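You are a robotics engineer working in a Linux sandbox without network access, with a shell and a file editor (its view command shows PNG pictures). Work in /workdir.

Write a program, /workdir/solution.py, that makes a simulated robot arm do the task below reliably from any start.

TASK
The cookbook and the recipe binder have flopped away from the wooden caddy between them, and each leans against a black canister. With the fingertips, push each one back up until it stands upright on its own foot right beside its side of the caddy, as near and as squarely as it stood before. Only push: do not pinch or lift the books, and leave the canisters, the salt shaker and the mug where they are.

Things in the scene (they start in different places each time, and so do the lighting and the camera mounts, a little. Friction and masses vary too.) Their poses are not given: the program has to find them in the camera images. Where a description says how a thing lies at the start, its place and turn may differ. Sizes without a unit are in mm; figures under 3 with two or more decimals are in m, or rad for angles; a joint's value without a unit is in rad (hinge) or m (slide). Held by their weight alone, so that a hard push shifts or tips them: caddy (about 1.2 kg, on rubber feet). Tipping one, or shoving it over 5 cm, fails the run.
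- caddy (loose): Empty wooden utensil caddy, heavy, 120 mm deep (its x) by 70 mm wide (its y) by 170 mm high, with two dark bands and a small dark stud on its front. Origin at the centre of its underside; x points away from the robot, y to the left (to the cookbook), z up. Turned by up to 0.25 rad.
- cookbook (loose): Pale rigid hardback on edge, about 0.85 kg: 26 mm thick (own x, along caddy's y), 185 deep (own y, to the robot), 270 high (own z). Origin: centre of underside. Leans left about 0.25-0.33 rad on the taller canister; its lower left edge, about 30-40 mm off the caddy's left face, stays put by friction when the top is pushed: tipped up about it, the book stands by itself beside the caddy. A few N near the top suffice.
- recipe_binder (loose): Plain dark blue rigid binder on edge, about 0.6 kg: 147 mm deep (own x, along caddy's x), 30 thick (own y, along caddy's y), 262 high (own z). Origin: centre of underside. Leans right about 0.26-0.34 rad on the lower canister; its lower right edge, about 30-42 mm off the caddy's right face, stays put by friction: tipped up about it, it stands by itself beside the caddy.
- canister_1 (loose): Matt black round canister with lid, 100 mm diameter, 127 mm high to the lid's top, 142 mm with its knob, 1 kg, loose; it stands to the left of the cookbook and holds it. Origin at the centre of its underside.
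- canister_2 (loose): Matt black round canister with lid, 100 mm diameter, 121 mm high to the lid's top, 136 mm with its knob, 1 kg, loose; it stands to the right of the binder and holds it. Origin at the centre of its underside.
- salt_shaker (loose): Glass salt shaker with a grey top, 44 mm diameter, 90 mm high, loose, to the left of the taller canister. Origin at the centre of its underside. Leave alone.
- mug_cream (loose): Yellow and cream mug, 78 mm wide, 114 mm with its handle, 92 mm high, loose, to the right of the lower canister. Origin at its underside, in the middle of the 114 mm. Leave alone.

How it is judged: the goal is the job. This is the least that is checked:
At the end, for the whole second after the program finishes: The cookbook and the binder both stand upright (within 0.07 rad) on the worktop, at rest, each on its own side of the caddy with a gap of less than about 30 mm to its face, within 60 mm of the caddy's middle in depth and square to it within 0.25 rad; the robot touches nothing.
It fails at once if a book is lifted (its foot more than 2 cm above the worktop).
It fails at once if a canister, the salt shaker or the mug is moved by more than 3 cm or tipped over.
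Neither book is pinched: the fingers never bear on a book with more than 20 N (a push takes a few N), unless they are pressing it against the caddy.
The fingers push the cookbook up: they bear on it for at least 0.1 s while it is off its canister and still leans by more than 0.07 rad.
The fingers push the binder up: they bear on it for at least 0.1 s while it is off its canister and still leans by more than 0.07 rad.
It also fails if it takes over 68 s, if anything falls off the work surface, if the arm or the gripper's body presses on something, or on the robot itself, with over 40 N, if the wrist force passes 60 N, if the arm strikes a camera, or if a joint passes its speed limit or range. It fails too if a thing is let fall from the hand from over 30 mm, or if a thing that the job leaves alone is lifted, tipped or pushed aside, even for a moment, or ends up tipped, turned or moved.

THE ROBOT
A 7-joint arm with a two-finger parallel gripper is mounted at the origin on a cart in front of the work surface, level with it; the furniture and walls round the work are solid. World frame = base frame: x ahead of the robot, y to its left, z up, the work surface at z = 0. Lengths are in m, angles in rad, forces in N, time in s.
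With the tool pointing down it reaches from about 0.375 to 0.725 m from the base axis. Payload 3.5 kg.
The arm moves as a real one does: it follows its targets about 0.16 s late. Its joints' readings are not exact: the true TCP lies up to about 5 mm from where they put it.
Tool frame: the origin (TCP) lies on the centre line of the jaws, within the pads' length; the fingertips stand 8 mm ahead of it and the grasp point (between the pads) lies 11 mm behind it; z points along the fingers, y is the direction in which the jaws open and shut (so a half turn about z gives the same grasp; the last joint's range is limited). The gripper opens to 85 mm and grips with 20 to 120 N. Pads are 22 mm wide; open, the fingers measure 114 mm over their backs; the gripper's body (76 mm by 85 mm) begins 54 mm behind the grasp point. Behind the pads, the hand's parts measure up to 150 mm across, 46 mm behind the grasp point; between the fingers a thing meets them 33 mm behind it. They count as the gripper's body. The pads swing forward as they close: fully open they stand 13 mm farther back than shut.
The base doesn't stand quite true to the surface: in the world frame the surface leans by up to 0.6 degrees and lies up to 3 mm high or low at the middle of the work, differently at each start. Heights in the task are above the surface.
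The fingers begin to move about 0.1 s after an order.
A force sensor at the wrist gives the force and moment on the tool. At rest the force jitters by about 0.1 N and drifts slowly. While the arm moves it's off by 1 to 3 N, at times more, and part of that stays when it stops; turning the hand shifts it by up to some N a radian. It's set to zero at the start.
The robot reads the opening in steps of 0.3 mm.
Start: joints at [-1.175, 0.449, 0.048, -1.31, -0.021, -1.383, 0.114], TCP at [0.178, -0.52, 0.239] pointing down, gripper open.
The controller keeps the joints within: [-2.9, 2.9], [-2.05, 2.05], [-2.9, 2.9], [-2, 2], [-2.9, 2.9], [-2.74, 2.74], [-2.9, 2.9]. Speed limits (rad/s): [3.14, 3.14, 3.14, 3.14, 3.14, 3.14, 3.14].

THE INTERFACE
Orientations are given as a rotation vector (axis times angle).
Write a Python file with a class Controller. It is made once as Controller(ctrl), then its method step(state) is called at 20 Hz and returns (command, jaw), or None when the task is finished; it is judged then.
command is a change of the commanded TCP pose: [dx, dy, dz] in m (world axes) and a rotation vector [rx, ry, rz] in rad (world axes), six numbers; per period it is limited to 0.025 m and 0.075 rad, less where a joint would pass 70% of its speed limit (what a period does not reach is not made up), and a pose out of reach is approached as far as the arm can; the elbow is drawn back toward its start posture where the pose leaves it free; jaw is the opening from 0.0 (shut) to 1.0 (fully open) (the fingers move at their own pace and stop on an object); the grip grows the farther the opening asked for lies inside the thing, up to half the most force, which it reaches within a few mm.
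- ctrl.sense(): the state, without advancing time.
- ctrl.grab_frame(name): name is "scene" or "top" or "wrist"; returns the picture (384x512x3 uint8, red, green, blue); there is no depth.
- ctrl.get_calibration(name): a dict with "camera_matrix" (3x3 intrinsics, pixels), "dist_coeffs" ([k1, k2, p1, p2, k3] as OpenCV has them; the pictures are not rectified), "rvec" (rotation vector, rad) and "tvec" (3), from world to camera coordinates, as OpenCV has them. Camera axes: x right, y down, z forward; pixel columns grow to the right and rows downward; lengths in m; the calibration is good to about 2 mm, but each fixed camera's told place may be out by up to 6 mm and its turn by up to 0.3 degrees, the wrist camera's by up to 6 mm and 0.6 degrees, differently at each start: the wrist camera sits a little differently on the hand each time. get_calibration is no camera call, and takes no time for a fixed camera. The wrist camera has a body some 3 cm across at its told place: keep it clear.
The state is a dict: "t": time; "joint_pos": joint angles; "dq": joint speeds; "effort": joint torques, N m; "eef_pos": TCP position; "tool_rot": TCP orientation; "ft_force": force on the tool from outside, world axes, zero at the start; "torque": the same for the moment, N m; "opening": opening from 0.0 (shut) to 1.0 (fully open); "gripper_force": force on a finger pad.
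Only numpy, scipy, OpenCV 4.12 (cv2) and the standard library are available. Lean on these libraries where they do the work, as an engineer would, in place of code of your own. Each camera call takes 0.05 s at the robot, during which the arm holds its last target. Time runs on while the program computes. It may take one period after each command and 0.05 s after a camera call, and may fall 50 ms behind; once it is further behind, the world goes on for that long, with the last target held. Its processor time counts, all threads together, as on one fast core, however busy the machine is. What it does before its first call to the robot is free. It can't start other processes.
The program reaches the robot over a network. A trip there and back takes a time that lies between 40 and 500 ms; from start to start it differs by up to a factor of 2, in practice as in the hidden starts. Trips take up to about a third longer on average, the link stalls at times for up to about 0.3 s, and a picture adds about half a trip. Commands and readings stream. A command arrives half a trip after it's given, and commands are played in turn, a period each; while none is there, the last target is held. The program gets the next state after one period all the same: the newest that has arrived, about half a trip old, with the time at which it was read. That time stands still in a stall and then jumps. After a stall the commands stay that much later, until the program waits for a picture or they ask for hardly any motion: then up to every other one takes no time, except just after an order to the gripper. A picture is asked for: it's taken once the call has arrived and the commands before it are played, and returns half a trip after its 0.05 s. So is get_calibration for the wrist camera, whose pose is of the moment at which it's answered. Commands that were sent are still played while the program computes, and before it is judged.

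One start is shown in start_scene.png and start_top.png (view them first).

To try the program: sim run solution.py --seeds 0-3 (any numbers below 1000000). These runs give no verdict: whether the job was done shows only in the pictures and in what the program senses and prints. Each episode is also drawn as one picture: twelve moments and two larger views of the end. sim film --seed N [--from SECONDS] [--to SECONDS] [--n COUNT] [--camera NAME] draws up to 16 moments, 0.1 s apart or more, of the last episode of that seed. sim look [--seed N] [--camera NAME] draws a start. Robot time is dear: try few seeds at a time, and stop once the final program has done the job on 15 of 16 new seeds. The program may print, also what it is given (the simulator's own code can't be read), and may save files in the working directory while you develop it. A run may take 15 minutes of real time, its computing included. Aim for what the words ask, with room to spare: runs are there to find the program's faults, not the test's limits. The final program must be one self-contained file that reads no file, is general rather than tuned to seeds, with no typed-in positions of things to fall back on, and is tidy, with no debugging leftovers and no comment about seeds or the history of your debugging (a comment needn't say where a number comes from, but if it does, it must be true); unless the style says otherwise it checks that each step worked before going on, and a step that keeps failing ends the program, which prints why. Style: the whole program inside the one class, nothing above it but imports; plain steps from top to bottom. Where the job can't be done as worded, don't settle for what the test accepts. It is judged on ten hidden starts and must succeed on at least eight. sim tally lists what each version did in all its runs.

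View /workdir/start_scene.png

View /workdir/start_top.png

```bash
cd /workdir; ls -la; sim --help; nproc; python3 -c "import cv2,scipy,numpy,sys;print(cv2.__version__,scipy.__version__,numpy.__version__,sys.version)"
```

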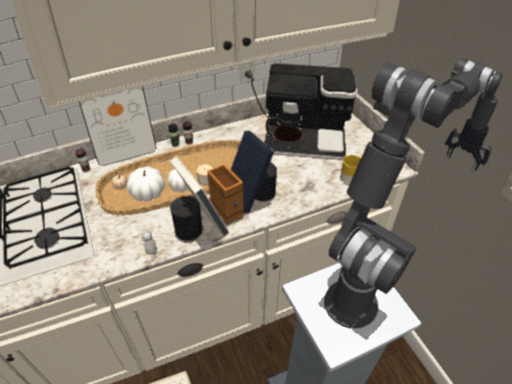

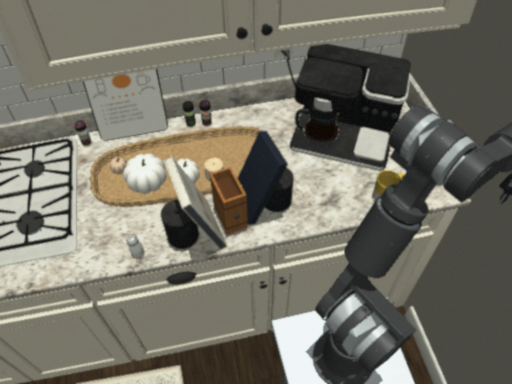

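```text
total 628
drwxr-xr-x  3 agent agent   4096 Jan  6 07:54 .
drwxr-xr-x 23 root  root    4096 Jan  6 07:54 ..
drwxr-xr-x  2 agent agent   4096 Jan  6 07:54 pics
-rw-r--r--  1 agent agent 339752 Jan  1  1970 start_scene.png
-rw-r--r--  1 agent agent 287691 Jan  1  1970 start_top.png
usage: sim [-h] {run,look,film,tally} ...

positional arguments:
  {run,look,film,tally}

options:
  -h, --help            show this help message and exit
4
4.12.0 1.16.1 2.3.5 3.13.15 (main, Aug  5 2026, 12:25:43) [GCC 15.3.0]
```

```bash
cd /workdir; sim run --help; sim look --help; sim film --help; sim tally; ls pics; python3 -c "
import cv2
for n in ['scene','top']:
    im=cv2.imread(f'start_{n}.png'); print(im.shape)
    cv2.imwrite(f'/tmp/{n}_big.png',cv2.resize(im[100:290,110:330],None,fx=5,fy=5,interpolation=cv2.INTER_CUBIC))
"; python3 -c "import matplotlib; print(matplotlib.__version__)"
```

View /tmp/top_big.png

View /tmp/scene_big.png

```text
usage: sim run [-h] [--seeds SEEDS] [--film] program

positional arguments:
  program

options:
  -h, --help     show this help message and exit
  --seeds SEEDS
  --film
usage: sim look [-h] [--seed SEED] [--camera CAMERA]

options:
  -h, --help       show this help message and exit
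  --seed SEED
  --camera CAMERA
usage: sim film [-h] [--seed SEED] [--from START] [--to STOP] [--n N]
                [--camera CAMERA]

options:
  -h, --help       show this help message and exit
  --seed SEED
  --from START
  --to STOP
  --n N
  --camera CAMERA
no runs yet
(384, 512, 3)
(384, 512, 3)
Traceback (most recent call last):
  File "<string>", line 1, in <module>
    import matplotlib; print(matplotlib.__version__)
    ^^^^^^^^^^^^^^^^^
ModuleNotFoundError: No module named 'matplotlib'
```

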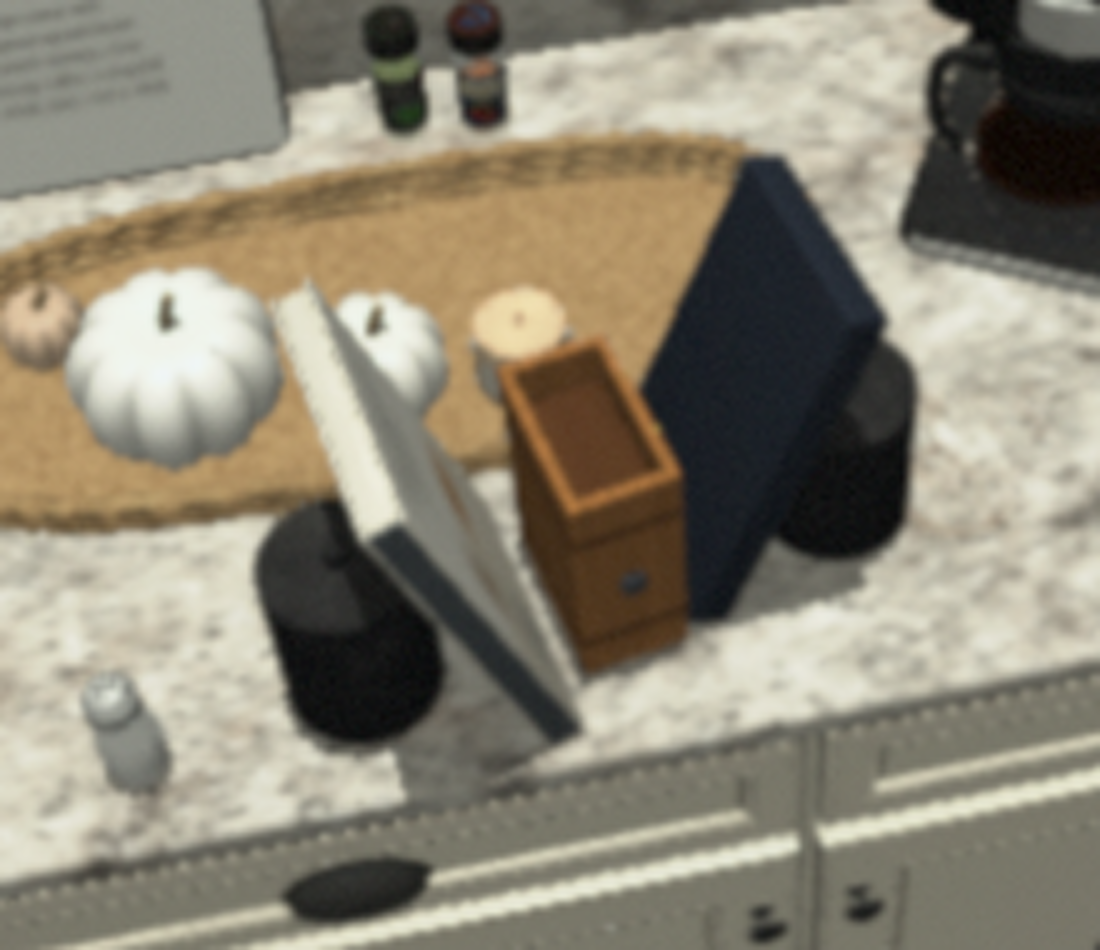

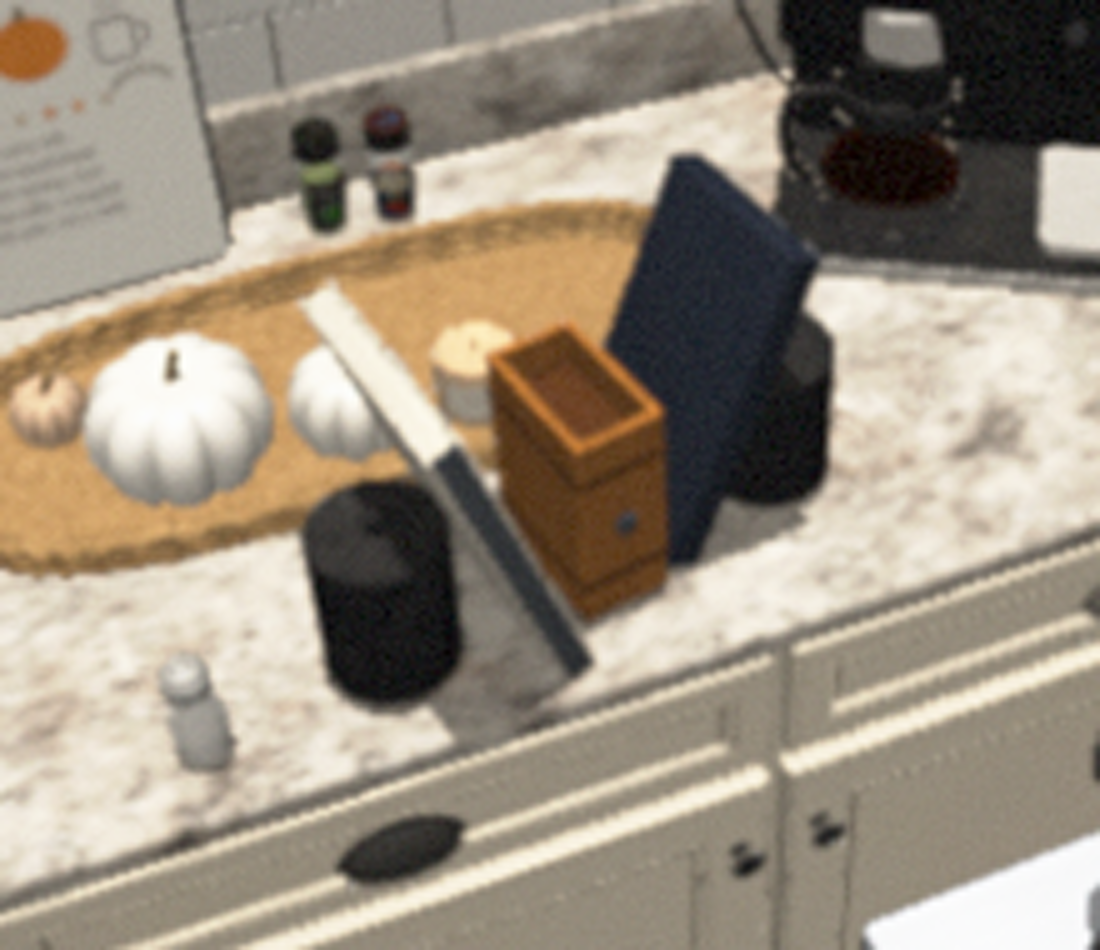

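```bash
cd /workdir; mkdir -p dev data; for s in 1 2 3 4 5 6; do sim look --seed $s --camera top; done; sim look --seed 1 --camera wrist;  ls pics
cat > dev/probe0.py <<'E'
import numpy as np, cv2, pickle, time, os
class Controller:
    def __init__(self, ctrl):
        self.c=ctrl
        d={}
        s=ctrl.sense(); print(s)
        for n in ['scene','top','wrist']:
            d[n]=(ctrl.grab_frame(n),ctrl.get_calibration(n)); print(n,d[n][1],ctrl.sense()['t'])
        d['s']=s
        print(os.getcwd())
        pickle.dump(d,open('data/p0_%d.pkl'%int(abs(d['top'][1]['tvec'][0])*1e6),'wb'))
    def step(self,state):
        return None
E
sim run dev/probe0.py --seeds 0; ls data pics
```

```text
picture: /workdir/pics/look_1.png
picture: /workdir/pics/look_2.png
picture: /workdir/pics/look_3.png
picture: /workdir/pics/look_4.png
picture: /workdir/pics/look_5.png
picture: /workdir/pics/look_6.png
picture: /workdir/pics/look_7.png
look_1.png
look_2.png
look_3.png
look_4.png
look_5.png
look_6.png
look_7.png
seed 0: ran (2.35 s)
  peaks (forces smoothed over 0.04 s; joint_speed as a share of its limit): {'wrist_N': 0.06, 'joint_speed': 0.0}
  printed:
    {'t': 0.0, 'joint_pos': array([-1.17262696,  0.44894282,  0.05046798, -1.30997575, -0.01755285,
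           -1.38182716,  0.11445532]), 'dq': array([-0.0028573 , -0.00146422, -0.00216727, -0.00016031,  0.00128806,
            0.0050265 ,  0.00088576]), 'effort': array([-9.27958249e-02, -4.01551491e+01, -2.24396063e+00,  1.76798101e+01,
           -1.26441905e+00,  1.81767430e-03,  1.04783393e-02]), 'eef_pos': array([ 0.18154595, -0.51963329,  0.23892178]), 'tool_rot': array([-2.55561052,  1.82128474, -0.005436  ]), 'ft_force': array([0., 0., 0.]), 'torque': array([-0.00222436, -0.0014388 , -0.00334578]), 'gripper_force': 0.0, 'opening': 0.9991803278688525}
    scene {'camera_matrix': array([[418.80372263,   0.        , 246.75766002],
           [  0.        , 418.80372263, 188.08070575],
           [  0.        ,   0.        ,   1.        ]]), 'dist_coeffs': array([-0.14550368,  0.        ,  0.        ,  0.        ,  0.        ]), 'rvec': array([ 1.34285129, -2.17930403,  0.88877998]), 'tvec': array([0.31196881, 0.31416466, 1.23510373])} 0.2083
    top {'camera_matrix': array([[470.38484223,   0.        , 257.13001414],
           [  0.        , 470.38484223, 194.93917908],
           [  0.        ,   0.        ,   1.        ]]), 'dist_coeffs': array([-0.12320201,  0.        ,  0.        ,  0.        ,  0.        ]), 'rvec': array([ 1.65334124, -2.07114633,  0.69544162]), 'tvec': array([0.24146165, 0.42770331, 1.23256527])} 0.5083
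    wrist {'camera_matrix': array([[301.86440806,   0.        , 254.98459106],
           [  0.        , 301.86440806, 190.27920111],
           [  0.        ,   0.        ,   1.        ]]), 'dist_coeffs': array([0.02104452, 0.        , 0.        , 0.        , 0.        ]), 'rvec': array([-0.50858173,  3.02776264,  0.42956453]), 'tvec': array([-0.01279997,  0.49323628,  0.53096931])} 0.9667
    /workdir
1 run
data:
p0_241461.pkl

pics:
look_1.png
look_2.png
look_3.png
look_4.png
look_5.png
look_6.png
look_7.png
```

```bash
cd /workdir; python3 -c "
import cv2,numpy as np,pickle
from scipy.spatial.transform import Rotation as R
ims=[cv2.imread(f'pics/look_{i}.png') for i in range(1,8)]
print([i.shape for i in ims])
cv2.imwrite('/tmp/m.png',np.vstack([np.hstack(ims[:3]),np.hstack(ims[3:6])]))
d=pickle.load(open('data/p0_241461.pkl','rb'))
np.set_printoptions(precision=4,suppress=True)
for n in ['scene','top','wrist']:
    c=d[n][1]; Rm=R.from_rotvec(c['rvec']).as_matrix(); p=-Rm.T@c['tvec']; print(n,p,Rm)
Rt=R.from_rotvec(d['s']['tool_rot']).as_matrix(); print(Rt); print(Rt.T@(p-d['s']['eef_pos']), Rt.T@Rm.T)
cv2.imwrite('/tmp/w.png',np.hstack([d[n][0][...,::-1] for n in ['scene','top','wrist']]))
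"
```

View /tmp/m.png

View /tmp/w.png

```text
[(384, 512, 3), (384, 512, 3), (384, 512, 3), (384, 512, 3), (384, 512, 3), (384, 512, 3), (384, 512, 3)]
scene [-0.466   0.5432  1.0997] [[-0.4396 -0.8978 -0.0265]
 [-0.6232  0.3261 -0.7108]
 [ 0.6468 -0.2959 -0.7029]]
top [-0.3413  0.3231  1.2408] [[-0.2211 -0.9753 -0.0014]
 [-0.7768  0.177  -0.6044]
 [ 0.5897 -0.1325 -0.7967]]
wrist [ 0.1887 -0.592   0.3733] [[-0.9453 -0.3261 -0.0049]
 [-0.3146  0.9078  0.2774]
 [-0.086   0.2637 -0.9608]]
[[ 0.3264 -0.9452  0.0048]
 [-0.9452 -0.3264  0.0008]
 [ 0.0008 -0.0048 -1.    ]]
[ 0.0708  0.0162 -0.1344] [[-0.0003 -0.9605 -0.2782]
 [ 1.     -0.0003 -0.0002]
 [ 0.0001 -0.2782  0.9605]]
```

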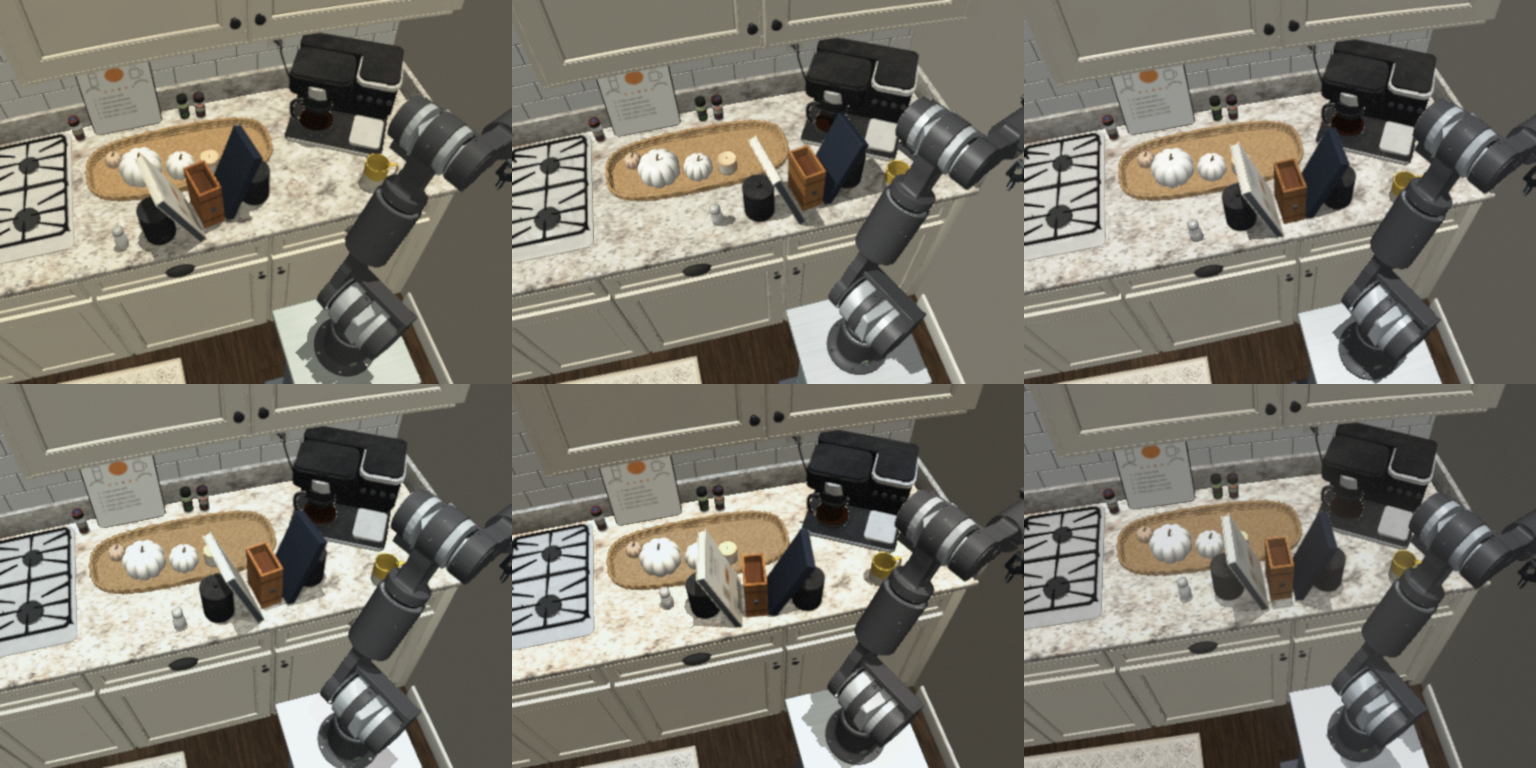

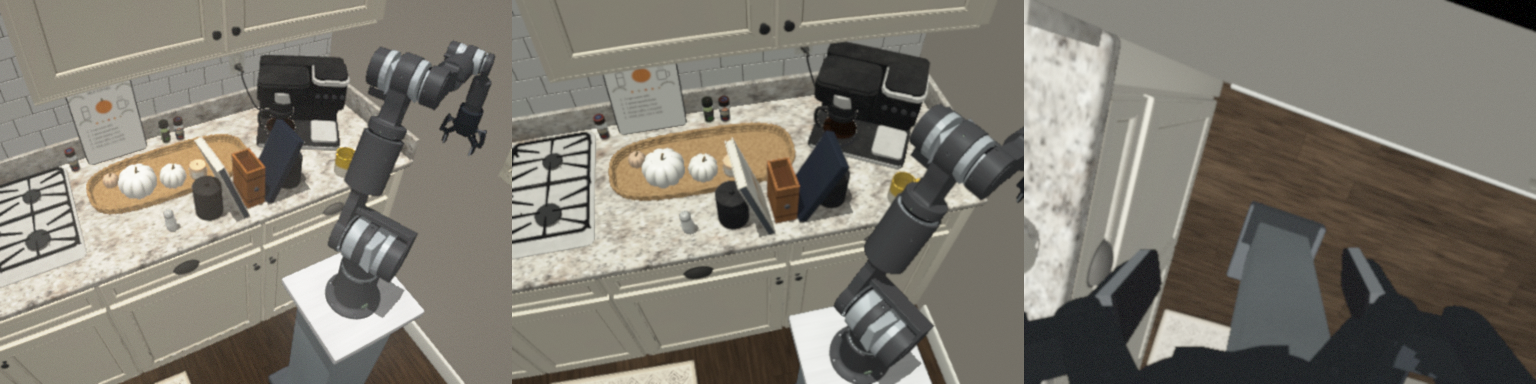

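```bash
cd /workdir; cat > dev/tri.py <<'E'
import cv2,numpy as np,pickle
from scipy.spatial.transform import Rotation as R
np.set_printoptions(precision=3,suppress=True)
d=pickle.load(open('data/p0_241461.pkl','rb'))
def ray(n,uv):
    c=d[n][1]; Rm=R.from_rotvec(c['rvec']).as_matrix(); p=-Rm.T@c['tvec']
    x=cv2.undistortPoints(np.array([[uv]],float),c['camera_matrix'],c['dist_coeffs']).ravel()
    v=Rm.T@np.r_[x,1]; return p,v/np.linalg.norm(v)
def tri(a,b):
    A=0;B=0
    for p,v in (ray('scene',a),ray('top',b)):
        M=np.eye(3)-np.outer(v,v);A=A+M;B=B+M@p
    return np.linalg.solve(A,B)
def onz(n,uv,z):
    p,v=ray(n,uv); return p+v*(z-p[2])/v[2]
print('knobs',tri((217,35),(754-512,30)),tri((237,31),(778-512,27)))
print('cab corner L',tri((41,103),(541-512,80)))
print('cab corner R',tri((384,20),(985-512,20)))
print('coffee top',tri((259,57),(829-512,43)),tri((347,60),(929-512,58)),tri((258,84),(815-512,78)),tri((347,86),(921-512,94)))
print('counter edge',onz('top',(100,280),0),onz('top',(330,228),0),onz('top',(470,198),0))
print('caddy',onz('top',(271,174),.17))
print('mug',onz('top',(391,181),.09))
print('elbow',tri((385,68),(945-512,133)))
for n in ['scene','top']:
    cv2.imwrite(f'/tmp/{n}.png',cv2.resize(d[n][0][...,::-1],None,fx=2.5,fy=2.5,interpolation=cv2.INTER_CUBIC))
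E
python3 dev/tri.py
```

View /tmp/scene.png

```text
knobs [0.61  0.137 0.596] [0.6   0.079 0.601]
cab corner L [0.632 0.657 0.528]
cab corner R [ 0.754 -0.63   0.445]
coffee top [ 0.961 -0.185  0.283] [ 0.8   -0.502  0.277] [ 0.799 -0.092  0.268] [ 0.692 -0.433  0.225]
counter edge [0.372 0.64  0.   ] [ 0.399 -0.078  0.   ] [ 0.405 -0.582  0.   ]
caddy [0.518 0.088 0.17 ]
mug [ 0.47  -0.295  0.09 ]
elbow [ 0.202 -0.145  0.606]
```

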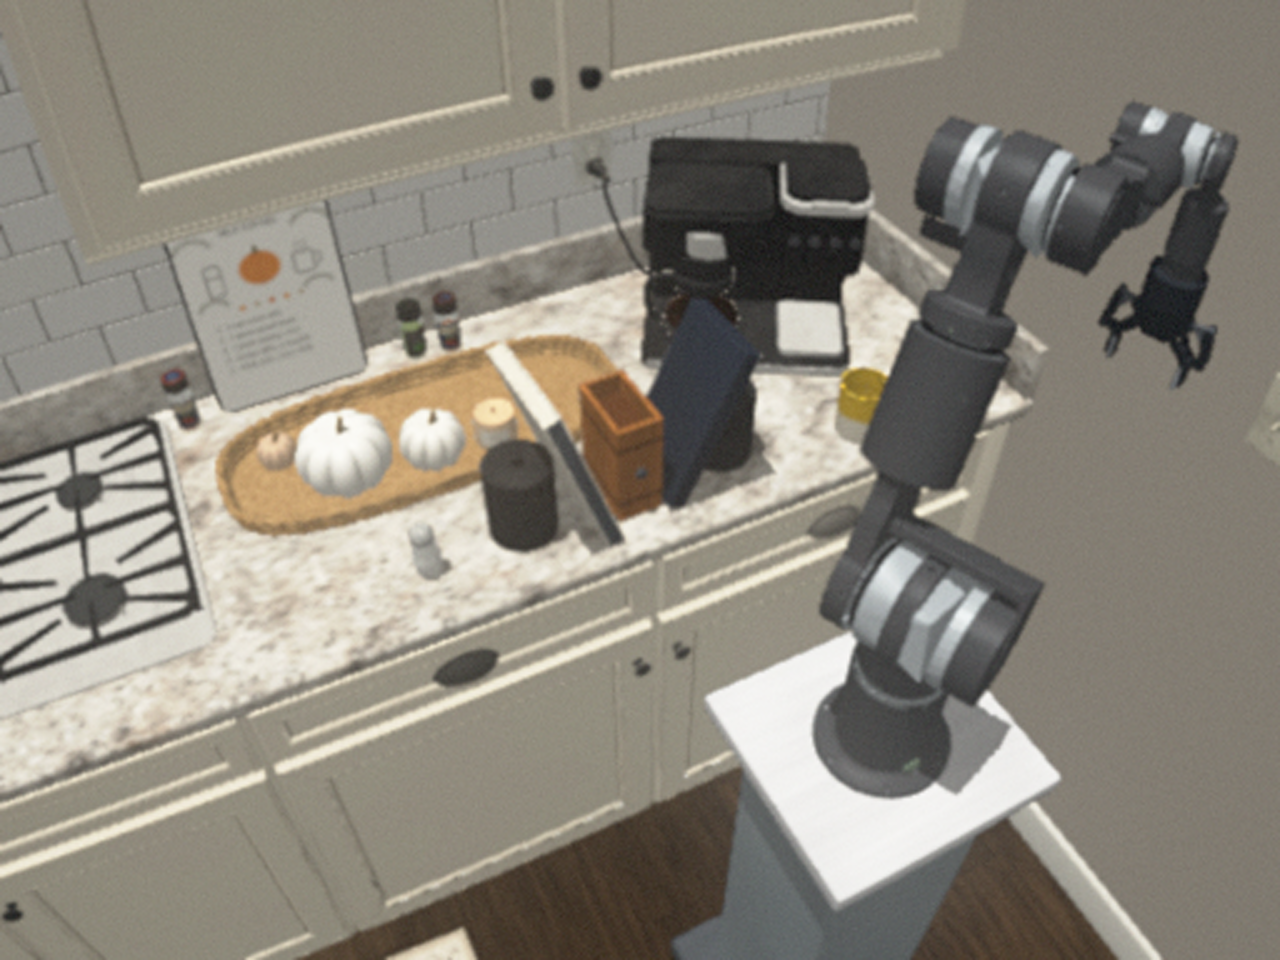

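```bash
cd /workdir; cat > dev/probe1.py <<'E'
import numpy as np, cv2, pickle
from scipy.spatial.transform import Rotation as R
class Controller:
    def __init__(self, ctrl):
        self.c=ctrl; self.s=ctrl.sense(); self.log=[]; self.shots=[]; self.jaw=1.0
        self.p=self.s['eef_pos'].copy(); self.r=R.from_rotvec(self.s['tool_rot'])
        self.g=self.run()
    def step(self,state):
        self.s=state; self.log.append((state,self.p.copy(),self.r.as_rotvec()))
        return next(self.g,None)
    def move(self,p,r,v=0.25,w=0.7):
        p0,r0=self.p,self.r; p=np.array(p); dr=(r*r0.inv()).as_rotvec()
        n=int(max(np.linalg.norm(p-p0)/v,np.linalg.norm(dr)/w,0.3)*20*1.5)
        for i in range(1,n+1):
            u=i/n;u=u*u*(3-2*u)
            pn=p0+(p-p0)*u; rn=R.from_rotvec(dr*u)*r0
            c=np.r_[pn-self.p,(rn*self.r.inv()).as_rotvec()]; self.p,self.r=pn,rn
            yield c,self.jaw
    def wait(self,n):
        for i in range(n): yield np.zeros(6),self.jaw
    def shot(self,n):
        self.shots.append((n,self.c.grab_frame(n),self.c.get_calibration(n),self.c.sense()))
    def ori(self,yaw,tilt,roll=0):
        return R.from_euler('z',yaw)*R.from_euler('x',roll)*R.from_euler('y',-tilt)*R.from_euler('x',np.pi)
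    def run(self):
        self.shot('scene');self.shot('top')
        yield from self.move([0.36,-0.28,0.40],self.ori(-0.66,0.1))
        for p,r in [([0.42,-0.08,0.42],self.ori(0,0.3)),([0.42,0.1,0.42],self.ori(0,0.3)),([0.40,0.1,0.48],self.ori(0,0.5)),([0.42,0.28,0.42],self.ori(0,0.3,-0.3)),([0.42,0.1,0.36],self.ori(0,0.2)),([0.40,0.1,0.48],self.ori(0,1.1))]:
            yield from self.move(p,r); yield from self.wait(12); self.shot('wrist')
            print(self.s['t'],self.s['eef_pos']-p,(R.from_rotvec(self.s['tool_rot'])*r.inv()).as_rotvec(),self.s['joint_pos'].round(2),self.s['ft_force'].round(2))
            if p[1]==0.28: self.jaw=0.0
        self.shot('scene');self.shot('top')
        pickle.dump((self.log,self.shots),open('data/p1_%d.pkl'%int(abs(self.shots[1][2]['tvec'][0])*1e6),'wb'))
E
sim run dev/probe1.py --seeds 0; ls data pics; python3 -c "
import cv2,numpy as np,pickle
l,s=pickle.load(open('data/p1_241461.pkl','rb'))
ims=[x[1][...,::-1] for x in s[2:]]+[s[0][1][...,::-1]]
cv2.imwrite('/tmp/m.png',np.vstack([np.hstack(ims[i:i+3]) for i in (0,3,6)]))"
```

View /tmp/m.png

```text
seed 0: ran (17.89 s)
  peaks (forces smoothed over 0.04 s; joint_speed as a share of its limit): {'wrist_N': 1.62, 'joint_speed': 0.7}
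  printed:
    4.5583 [-0.00431658 -0.00040765 -0.00024188] [-0.0034626   0.00212013 -0.00339003] [-0.3  -0.12  0.19 -1.53  0.05 -1.43 -0.1 ] [-8.37 -4.03 -2.41]
    6.6667 [-0.00343307 -0.00030725  0.00037047] [-0.00360307  0.00047796 -0.00339468] [ 0.11 -0.13  0.31 -1.56 -0.09 -1.43  0.42] [-8.37 -4.22 -2.22]
    8.175 [-0.00317428 -0.00277745  0.00028591] [-0.00224025  0.00136157 -0.00922613] [ 0.26 -0.26  0.22 -1.59 -0.18 -1.37  0.49] [-7.74 -3.81 -3.6 ]
    10.3417 [-0.00256709 -0.00187079  0.00094126] [-0.00401661 -0.00297957 -0.00635   ] [ 0.64  0.23  0.41 -1.26 -0.52 -1.76  0.93] [-8.38 -5.28 -3.42]
    12.5 [-0.00337888 -0.0016841   0.00038343] [-0.00471431  0.00161639 -0.00533903] [ 0.46 -0.01 -0.04 -1.58 -0.09 -1.39  0.43] [-8.77 -3.91 -1.44]
    15.4583 [-0.01018223 -0.00291751 -0.01182999] [-0.00713103  0.19681924  0.00029556] [ 2.02 -0.67 -0.48 -2.   -1.21 -1.68  1.43] [-5.47 -4.09 -5.53]
seed 0 drawn, picture: /workdir/pics/film_2_0.png
1 run
data:
p0_241461.pkl
p1_241461.pkl

pics:
film_2_0.png
look_1.png
look_2.png
look_3.png
look_4.png
look_5.png
look_6.png
look_7.png
```

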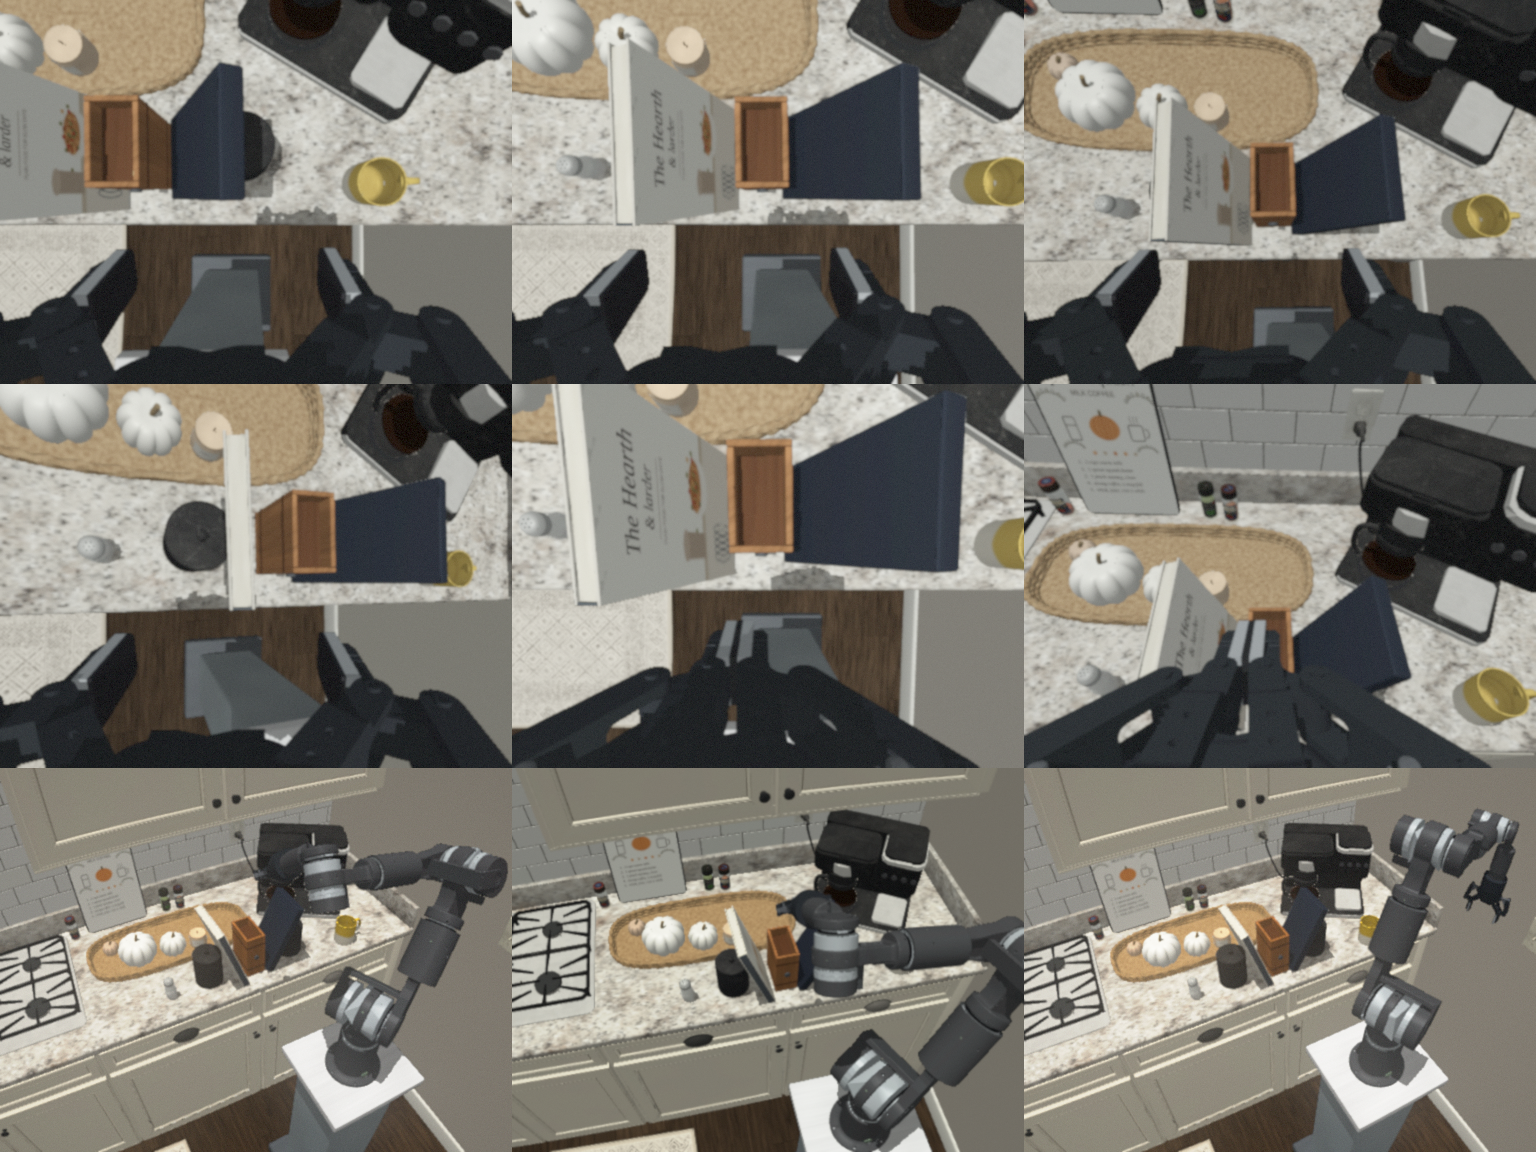

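```bash
cd /workdir; cat > dev/fk.py <<'E'
import numpy as np,pickle
from scipy.spatial.transform import Rotation as R
from scipy.optimize import least_squares
np.set_printoptions(precision=4,suppress=True,linewidth=150)
l,s=pickle.load(open('data/p1_241461.pkl','rb'))
for n,im,c,st in s:
    if n=='wrist':
        Rm=R.from_rotvec(c['rvec']).as_matrix(); p=-Rm.T@c['tvec'];Rt=R.from_rotvec(st['tool_rot']).as_matrix()
        print(Rt.T@(p-st['eef_pos']), R.from_matrix(Rt.T@Rm.T).as_rotvec())
Q=np.array([x[0]['joint_pos'] for x in l]);P=np.array([x[0]['eef_pos'] for x in l]);RR=R.from_rotvec([x[0]['tool_rot'] for x in l])
import itertools
best=[]
for sg in itertools.product([1,-1],repeat=7):
    r=R.identity(len(Q))
    for i,a in enumerate('zyzyzyz'): r=r*R.from_euler(a,sg[i]*Q[:,i])
    e=r.inv()*RR; best.append(((e*e[0].inv()).magnitude().max(),sg,e[0].as_rotvec()))
best.sort(key=lambda b:b[0]);print(best[:3])
sg=best[0][1]
r=R.identity(len(Q));A=[np.tile(np.eye(3),(len(Q),1,1))]
for i,a in enumerate('zyzyzyz'):
    r=r*R.from_euler(a,sg[i]*Q[:,i]);A.append(r.as_matrix())
A=np.concatenate(A,2).reshape(-1,24)
x=np.linalg.lstsq(A,P.ravel(),rcond=1e-5)[0];print(x.reshape(8,3),np.abs(A@x-P.ravel()).max())
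for x in l[:8]+l[40:60:2]: print(x[0]['t'],x[0]['eef_pos'],x[1],x[0]['ft_force'])
E
python3 dev/fk.py
```

View /workdir/pics/film_2_0.png

```text
[ 0.0708  0.0162 -0.1343] [-0.2212 -0.2215  1.5597]
[ 0.0708  0.0162 -0.1343] [-0.2212 -0.2215  1.5597]
[ 0.0708  0.0162 -0.1343] [-0.2212 -0.2215  1.5597]
[ 0.0708  0.0162 -0.1343] [-0.2212 -0.2215  1.5597]
[ 0.0708  0.0162 -0.1343] [-0.2212 -0.2215  1.5597]
[ 0.0708  0.0162 -0.1343] [-0.2212 -0.2215  1.5597]
[(np.float64(1.3247281639116454e-15), (1, 1, 1, -1, 1, -1, 1), array([ 0.    , -0.    , -3.1416])), (np.float64(0.8721757494522708), (1, -1, 1, 1, -1, -1, -1), array([-3.0844,  0.0028,  0.5896])), (np.float64(0.8891230135801883), (1, 1, 1, -1, 1, 1, -1), array([-3.0442,  0.    , -0.5784]))]
[[ 0.     -0.      0.1239]
 [ 0.      0.0354  0.1239]
 [ 0.      0.0354  0.2079]
 [ 0.     -0.034   0.2079]
 [ 0.     -0.034   0.1848]
 [ 0.     -0.0284  0.1848]
 [ 0.     -0.0284  0.1564]
 [ 0.      0.      0.1564]] 1.8318679906315083e-15
0.0 [ 0.1815 -0.5196  0.2389] [ 0.1815 -0.5196  0.2389] [0. 0. 0.]
0.5583 [ 0.1816 -0.5197  0.239 ] [ 0.1819 -0.5192  0.2392] [-0.0952 -0.0321  0.0129]
0.6083 [ 0.1816 -0.5197  0.239 ] [ 0.1828 -0.5179  0.2401] [0.0546 0.0238 0.0685]
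0.6583 [ 0.1816 -0.5197  0.239 ] [ 0.1844 -0.5158  0.2415] [-0.0393 -0.     -0.0165]
0.7083 [ 0.1816 -0.5197  0.239 ] [ 0.1865 -0.5129  0.2434] [-0.0335 -0.0592 -0.0112]
0.7583 [ 0.1816 -0.5197  0.239 ] [ 0.1892 -0.5093  0.2458] [-0.1293 -0.0304 -0.0497]
0.8083 [ 0.1816 -0.5197  0.2393] [ 0.1924 -0.5051  0.2487] [-0.1702 -0.1503 -0.2397]
0.8583 [ 0.1815 -0.5197  0.2402] [ 0.196  -0.5002  0.252 ] [ 0.1848 -0.4706 -0.3113]
2.5083 [ 0.3439 -0.2969  0.3886] [ 0.36 -0.28  0.4 ] [-4.9325 -0.731  -1.2749]
2.6083 [ 0.3499 -0.2892  0.3942] [ 0.3608 -0.2773  0.4003] [-4.5654 -0.4187 -0.9231]
2.7083 [ 0.3539 -0.284   0.3978] [ 0.3631 -0.2696  0.401 ] [-4.8804 -0.0841 -1.0774]
2.8083 [ 0.3564 -0.2808  0.3994] [ 0.3666 -0.2579  0.4022] [-4.5306 -0.5131 -0.8997]
2.9083 [ 0.3572 -0.2781  0.4012] [ 0.3712 -0.2427  0.4037] [-4.575  -1.0388 -0.7017]
3.0083 [ 0.3575 -0.2732  0.4023] [ 0.3765 -0.2251  0.4055] [-6.4973 -2.46   -1.2661]
3.1083 [ 0.3615 -0.2614  0.4032] [ 0.3823 -0.2056  0.4074] [-4.482  -0.2039 -1.0983]
3.2083 [ 0.366  -0.2468  0.4045] [ 0.3884 -0.1852  0.4095] [-6.2282 -2.1278 -0.9964]
3.3083 [ 0.3719 -0.2289  0.4061] [ 0.3946 -0.1645  0.4115] [-5.1617 -2.277  -1.311 ]
3.4083 [ 0.3779 -0.2096  0.408 ] [ 0.4007 -0.1445  0.4136] [-7.1919 -1.9932 -0.7951]
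```

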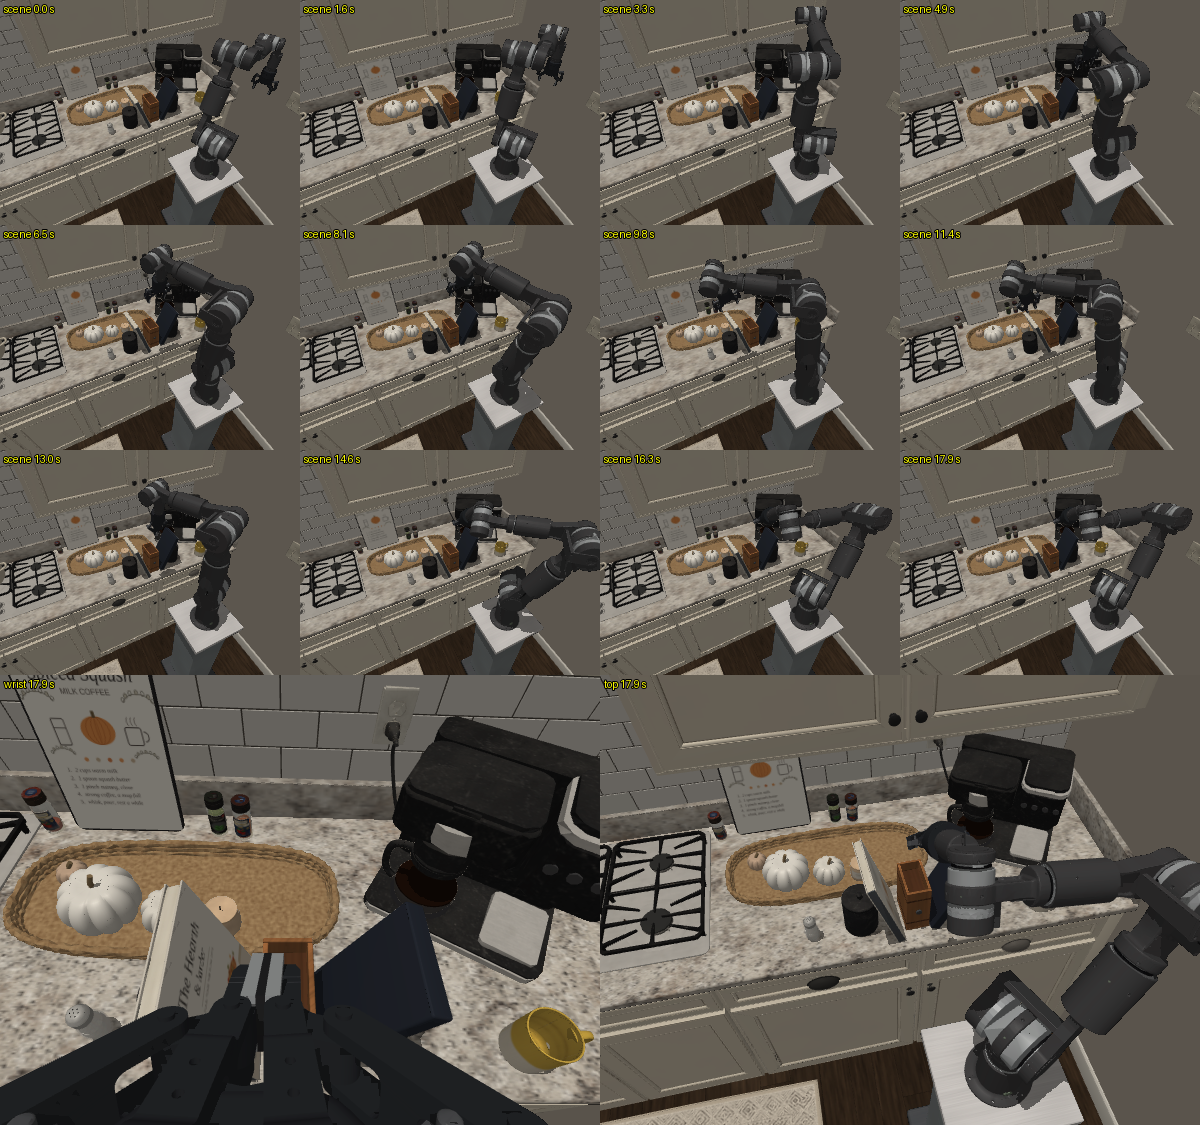

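```bash
cd /workdir; cat > dev/kin.py <<'E'
import numpy as np
from scipy.spatial.transform import Rotation as R
np.set_printoptions(precision=2,suppress=True,linewidth=150)
SG=(1,1,1,-1,1,-1,1);AX='zyzyzyz'
OFF=np.array([[0,0,.2478],[0,.0708,0],[0,0,.4158],[0,-.068,0],[0,0,.3696],[0,-.0568,0],[0,0,.3128]])
Q0=np.array([-1.175,0.449,0.048,-1.31,-0.021,-1.383,0.114])
LIM=np.array([2.9,2.05,2.9,2,2.9,2.74,2.9])
def fk(q):
    r=np.eye(3);p=np.zeros(3);ax=[];ps=[]
    p=p+OFF[0]
    for i in range(7):
        a=np.eye(3)['xyz'.index(AX[i])]*SG[i]
        ax.append(r@a);ps.append(p.copy())
        r=r@R.from_rotvec(a*q[i]).as_matrix()
        p=p+r@[[0,.0708,0],[0,0,.4158],[0,-.068,0],[0,0,.3696],[0,-.0568,0],[0,0,.3128],[0,0,0]][i]
    J=np.array([np.r_[np.cross(a,p-o),a] for a,o in zip(ax,ps)]).T
    return p,R.from_matrix(r)*R.from_euler('z',np.pi),J,ps
def go(q,p,r,n=40,k=0.05,tr=None):
    p0,r0,_,_=fk(q);dr=(r*r0.inv()).as_rotvec()
    for i in range(1,n+10):
        u=min(i/n,1);pc,rc,J,_=fk(q)
        e=np.r_[p0+(p-p0)*u-pc,(R.from_rotvec(dr*u)*r0*rc.inv()).as_rotvec()]
        Ji=J.T@np.linalg.inv(J@J.T+1e-4*np.eye(6))
        q=q+Ji@e+(np.eye(7)-Ji@J)@(Q0-q)*k
        if tr is not None: tr.append(q)
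    return q
if __name__=='__main__':
    def ori(yaw,tilt,roll=0): return R.from_euler('z',yaw)*R.from_euler('x',roll)*R.from_euler('y',-tilt)*R.from_euler('x',np.pi)
    for k in (0,0.02,0.1):
        q=go(Q0,np.array([0.36,-0.28,0.40]),ori(-0.66,0.1),k=k)
        for p,r in [([0.42,-0.08,0.42],ori(0,0.3)),([0.42,0.1,0.42],ori(0,0.3)),([0.40,0.1,0.48],ori(0,0.5)),([0.42,0.28,0.42],ori(0,0.3,-0.3))]:
            q=go(q,np.array(p),r,k=k);print(k,q)
    def push(yaw,s,fwd,b): return R.from_euler('z',yaw)*R.from_euler('y',-fwd)*R.from_euler('z',-s*np.pi/2)*R.from_euler('y',-b)*R.from_euler('x',np.pi)
    for cx,cy in [(.5,0),(.55,0),(.5,.28),(.55,.28)]:
      for yaw in (-.25,.25):
        c=np.array([cx,cy,0]);Z=R.from_euler('z',yaw)
        q=go(Q0,np.array([0.36,-0.28,0.40]),ori(-0.66,0.1),k=.02)
        print(cx,cy,yaw)
        for s,fwd in((-1,.15),(1,.45)):
            qq=go(q,c+[-.08,0,.42],ori(yaw,.25),k=.02);tr=[]
            print('   mid',qq)
            for o in ([0,.18*s,.38],[0,.18*s,.23],[0,.07*s,.24]):
                qq=go(qq,c+Z.apply(o),push(yaw,s,fwd,.65),k=.02,tr=tr);print('  ',s,qq,fk(qq)[3][5])
E
python3 dev/kin.py
```

```bash
cd /workdir; for s in 7 8 9 10 11 12 13 14 15 16 17 18; do sim look --seed $s --camera top; done >/dev/null; ls pics; python3 -c "
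import cv2,numpy as np
ims=[cv2.imread(f'pics/look_{i}.png')[80:280,80:420] for i in range(8,20)]
cv2.imwrite('/tmp/m.png',np.vstack([np.hstack(ims[i:i+4]) for i in (0,4,8)]))"
```

View /tmp/m.png

```text
0 [-0.56 -0.15  0.41 -1.55  0.1  -1.43 -0.14]
0 [-0.42 -0.23  0.73 -1.6   0.06 -1.42  0.32]
0 [-0.39 -0.39  0.63 -1.61  0.11 -1.36  0.26]
0 [-0.25  0.28  1.63 -1.43 -0.67 -1.92  1.19]
0.02 [-0.6  -0.16  0.44 -1.56  0.11 -1.43 -0.14]
0.02 [-0.47 -0.24  0.77 -1.61  0.08 -1.42  0.31]
0.02 [-0.48 -0.42  0.67 -1.61  0.16 -1.37  0.22]
0.02 [-1.14 -0.46  1.84 -1.34  0.02 -1.64  0.69]
0.1 [-0.62 -0.16  0.46 -1.56  0.12 -1.43 -0.15]
0.1 [-0.48 -0.24  0.77 -1.61  0.08 -1.42  0.3 ]
0.1 [-0.52 -0.43  0.69 -1.61  0.18 -1.37  0.2 ]
0.1 [-1.21 -0.67  1.62 -1.3   0.28 -1.64  0.47]
0.5 0 -0.25
   mid [-0.52 -0.18  0.63 -1.57  0.02 -1.48  0.37]
   -1 [-0.9   0.28  0.33 -1.25  0.57 -1.71 -1.9 ] [ 0.37 -0.35  0.63]
   -1 [-1.03  0.35  0.48 -1.58  0.51 -1.36 -2.07] [ 0.37 -0.35  0.48]
   -1 [-0.93  0.24  0.59 -1.71  0.57 -1.22 -1.92] [ 0.4  -0.24  0.49]
   mid [-0.52 -0.18  0.63 -1.57  0.02 -1.48  0.37]
   1 [ 0.25  0.58  0.87 -1.16 -1.05 -2.08  2.83] [0.49 0.38 0.6 ]
   1 [ 0.5   0.64  0.38 -1.37 -0.84 -1.68  2.97] [0.49 0.38 0.45]
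   1 [ 0.46  0.45  0.21 -1.64 -0.79 -1.47  2.9 ] [0.46 0.28 0.46]
0.5 0 0.25
   mid [-0.51 -0.16  0.53 -1.54  0.13 -1.5  -0.22]
   -1 [-0.8   0.71  0.81 -0.62  0.19 -2.1  -1.89] [ 0.56 -0.37  0.63]
   -1 [-0.96  0.74  0.87 -1.08  0.1  -1.71 -2.05] [ 0.56 -0.37  0.48]
   -1 [-1.    0.54  0.97 -1.41  0.22 -1.51 -1.98] [ 0.53 -0.26  0.49]
   mid [-0.51 -0.16  0.53 -1.54  0.13 -1.5  -0.22]
   1 [-1.19 -0.99  1.37 -1.68  0.31 -1.25  1.73] [0.3  0.33 0.6 ]
   1 [-1.24 -1.31  1.47 -1.91  0.7  -1.06  1.61] [0.3  0.33 0.45]
   1 [-1.38 -1.25  1.42 -2.02  0.77 -0.91  1.35] [0.33 0.22 0.46]
0.55 0 -0.25
   mid [-0.48 -0.05  0.66 -1.47 -0.07 -1.49  0.44]
   -1 [-0.94  0.36  0.5  -1.15  0.5  -1.67 -1.79] [ 0.42 -0.35  0.63]
   -1 [-1.04  0.43  0.61 -1.48  0.43 -1.33 -1.95] [ 0.42 -0.35  0.48]
   -1 [-0.95  0.33  0.72 -1.61  0.47 -1.19 -1.8 ] [ 0.45 -0.24  0.49]
   mid [-0.48 -0.05  0.66 -1.47 -0.07 -1.49  0.44]
   1 [ 0.39  0.7   0.65 -0.89 -1.1  -2.04  2.66] [0.54 0.38 0.6 ]
   1 [ 0.56  0.76  0.23 -1.16 -0.82 -1.67  2.84] [0.54 0.38 0.45]
   1 [ 0.54  0.58  0.05 -1.45 -0.76 -1.45  2.79] [0.51 0.28 0.46]
0.55 0 0.25
   mid [-0.5  -0.04  0.59 -1.44  0.06 -1.49 -0.15]
   -1 [-0.77  0.93  1.68 -0.3  -0.59 -2.33 -1.7 ] [ 0.6  -0.37  0.63]
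   -1 [-0.96  0.89  1.16 -0.91 -0.14 -1.8  -1.88] [ 0.61 -0.37  0.48]
   -1 [-0.97  0.68  1.1  -1.26  0.07 -1.55 -1.84] [ 0.58 -0.26  0.49]
   mid [-0.5  -0.04  0.59 -1.44  0.06 -1.49 -0.15]
   1 [-1.2  -0.69  1.67 -1.65 -0.06 -1.22  2.05] [0.35 0.33 0.6 ]
   1 [-1.32 -1.18  1.61 -1.83  0.53 -0.97  1.76] [0.35 0.33 0.45]
   1 [-1.48 -1.19  1.51 -1.92  0.7  -0.87  1.42] [0.38 0.22 0.46]
0.5 0.28 -0.25
   mid [-0.22  0.06  1.21 -1.41 -0.29 -1.62  1.21]
   -1 [-0.35 -0.03  0.28 -1.61  0.64 -1.33 -1.52] [ 0.37 -0.07  0.63]
   -1 [-0.45  0.06  0.41 -1.93  0.71 -1.   -1.77] [ 0.37 -0.07  0.48]
   -1 [-0.36  0.08  0.62 -1.9   0.63 -0.83 -1.47] [0.4  0.04 0.49]
   mid [-0.22  0.06  1.21 -1.41 -0.29 -1.62  1.21]
   1 [ 0.67  0.82  1.37 -0.75 -1.78 -2.54  3.02] [0.3  0.58 0.67]
   1 [ 1.55  1.58  0.8   1.31 -2.63 -1.99  1.55] [0.22 0.48 0.48]
   1 [ 0.98  1.5   0.27  0.41 -1.2  -2.3   2.3 ] [0.46 0.56 0.46]
0.5 0.28 0.25
   mid [-0.25 -0.02  1.09 -1.44 -0.12 -1.5   0.59]
   -1 [-0.59  0.39  0.81 -1.16  0.38 -1.62 -1.67] [ 0.56 -0.09  0.63]
   -1 [-0.69  0.48  0.9  -1.5   0.31 -1.28 -1.81] [ 0.56 -0.09  0.48]
   -1 [-0.62  0.39  1.03 -1.62  0.33 -1.13 -1.65] [0.53 0.02 0.49]
   mid [-0.25 -0.02  1.09 -1.44 -0.12 -1.5   0.59]
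   1 [ 0.9   0.79  0.72 -0.74 -1.22 -2.09  2.58] [0.3  0.61 0.6 ]
   1 [ 1.    0.81  0.33 -1.07 -0.9  -1.73  2.82] [0.3  0.61 0.45]
   1 [ 0.93  0.61  0.2  -1.4  -0.83 -1.51  2.8 ] [0.33 0.5  0.46]
0.55 0.28 -0.25
   mid [-0.06  0.21  1.08 -1.28 -0.43 -1.67  1.2 ]
   -1 [-0.47  0.06  0.45 -1.52  0.59 -1.31 -1.47] [ 0.42 -0.07  0.63]
   -1 [-0.54  0.16  0.55 -1.83  0.63 -0.97 -1.69] [ 0.42 -0.07  0.48]
   -1 [-0.43  0.19  0.74 -1.79  0.5  -0.81 -1.38] [0.45 0.04 0.49]
   mid [-0.06  0.21  1.08 -1.28 -0.43 -1.67  1.2 ]
   1 [ 13.43  18.86  22.27 -13.58  14.51 -32.37  26.32] [-0.24 -0.24  0.82]
   1 [ 12.63  20.53  21.46  -9.41  12.36 -34.23  30.25] [0.03 0.19 0.19]
   1 [ 13.35  20.3   16.64  -6.41  13.98 -33.41  27.54] [0.51 0.56 0.46]
0.55 0.28 0.25
   mid [-0.15  0.14  1.05 -1.33 -0.26 -1.54  0.61]
   -1 [-0.6   0.54  0.99 -1.    0.2  -1.66 -1.55] [ 0.61 -0.09  0.63]
   -1 [-0.67  0.61  1.   -1.34  0.15 -1.33 -1.69] [ 0.61 -0.09  0.48]
   -1 [-0.6   0.54  1.1  -1.47  0.16 -1.18 -1.54] [0.58 0.02 0.49]
   mid [-0.15  0.14  1.05 -1.33 -0.26 -1.54  0.61]
   1 [ 0.97  0.96  0.63 -0.36 -1.35 -2.08  2.32] [0.35 0.61 0.6 ]
   1 [ 1.    0.9   0.23 -0.9  -0.88 -1.7   2.69] [0.35 0.61 0.45]
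   1 [ 0.94  0.7   0.08 -1.25 -0.8  -1.47  2.68] [0.38 0.5  0.46]
```

```text
film_2_0.png
look_1.png
look_10.png
look_11.png
look_12.png
look_13.png
look_14.png
look_15.png
look_16.png
look_17.png
look_18.png
look_19.png
look_2.png
look_3.png
look_4.png
look_5.png
look_6.png
look_7.png
look_8.png
look_9.png
```

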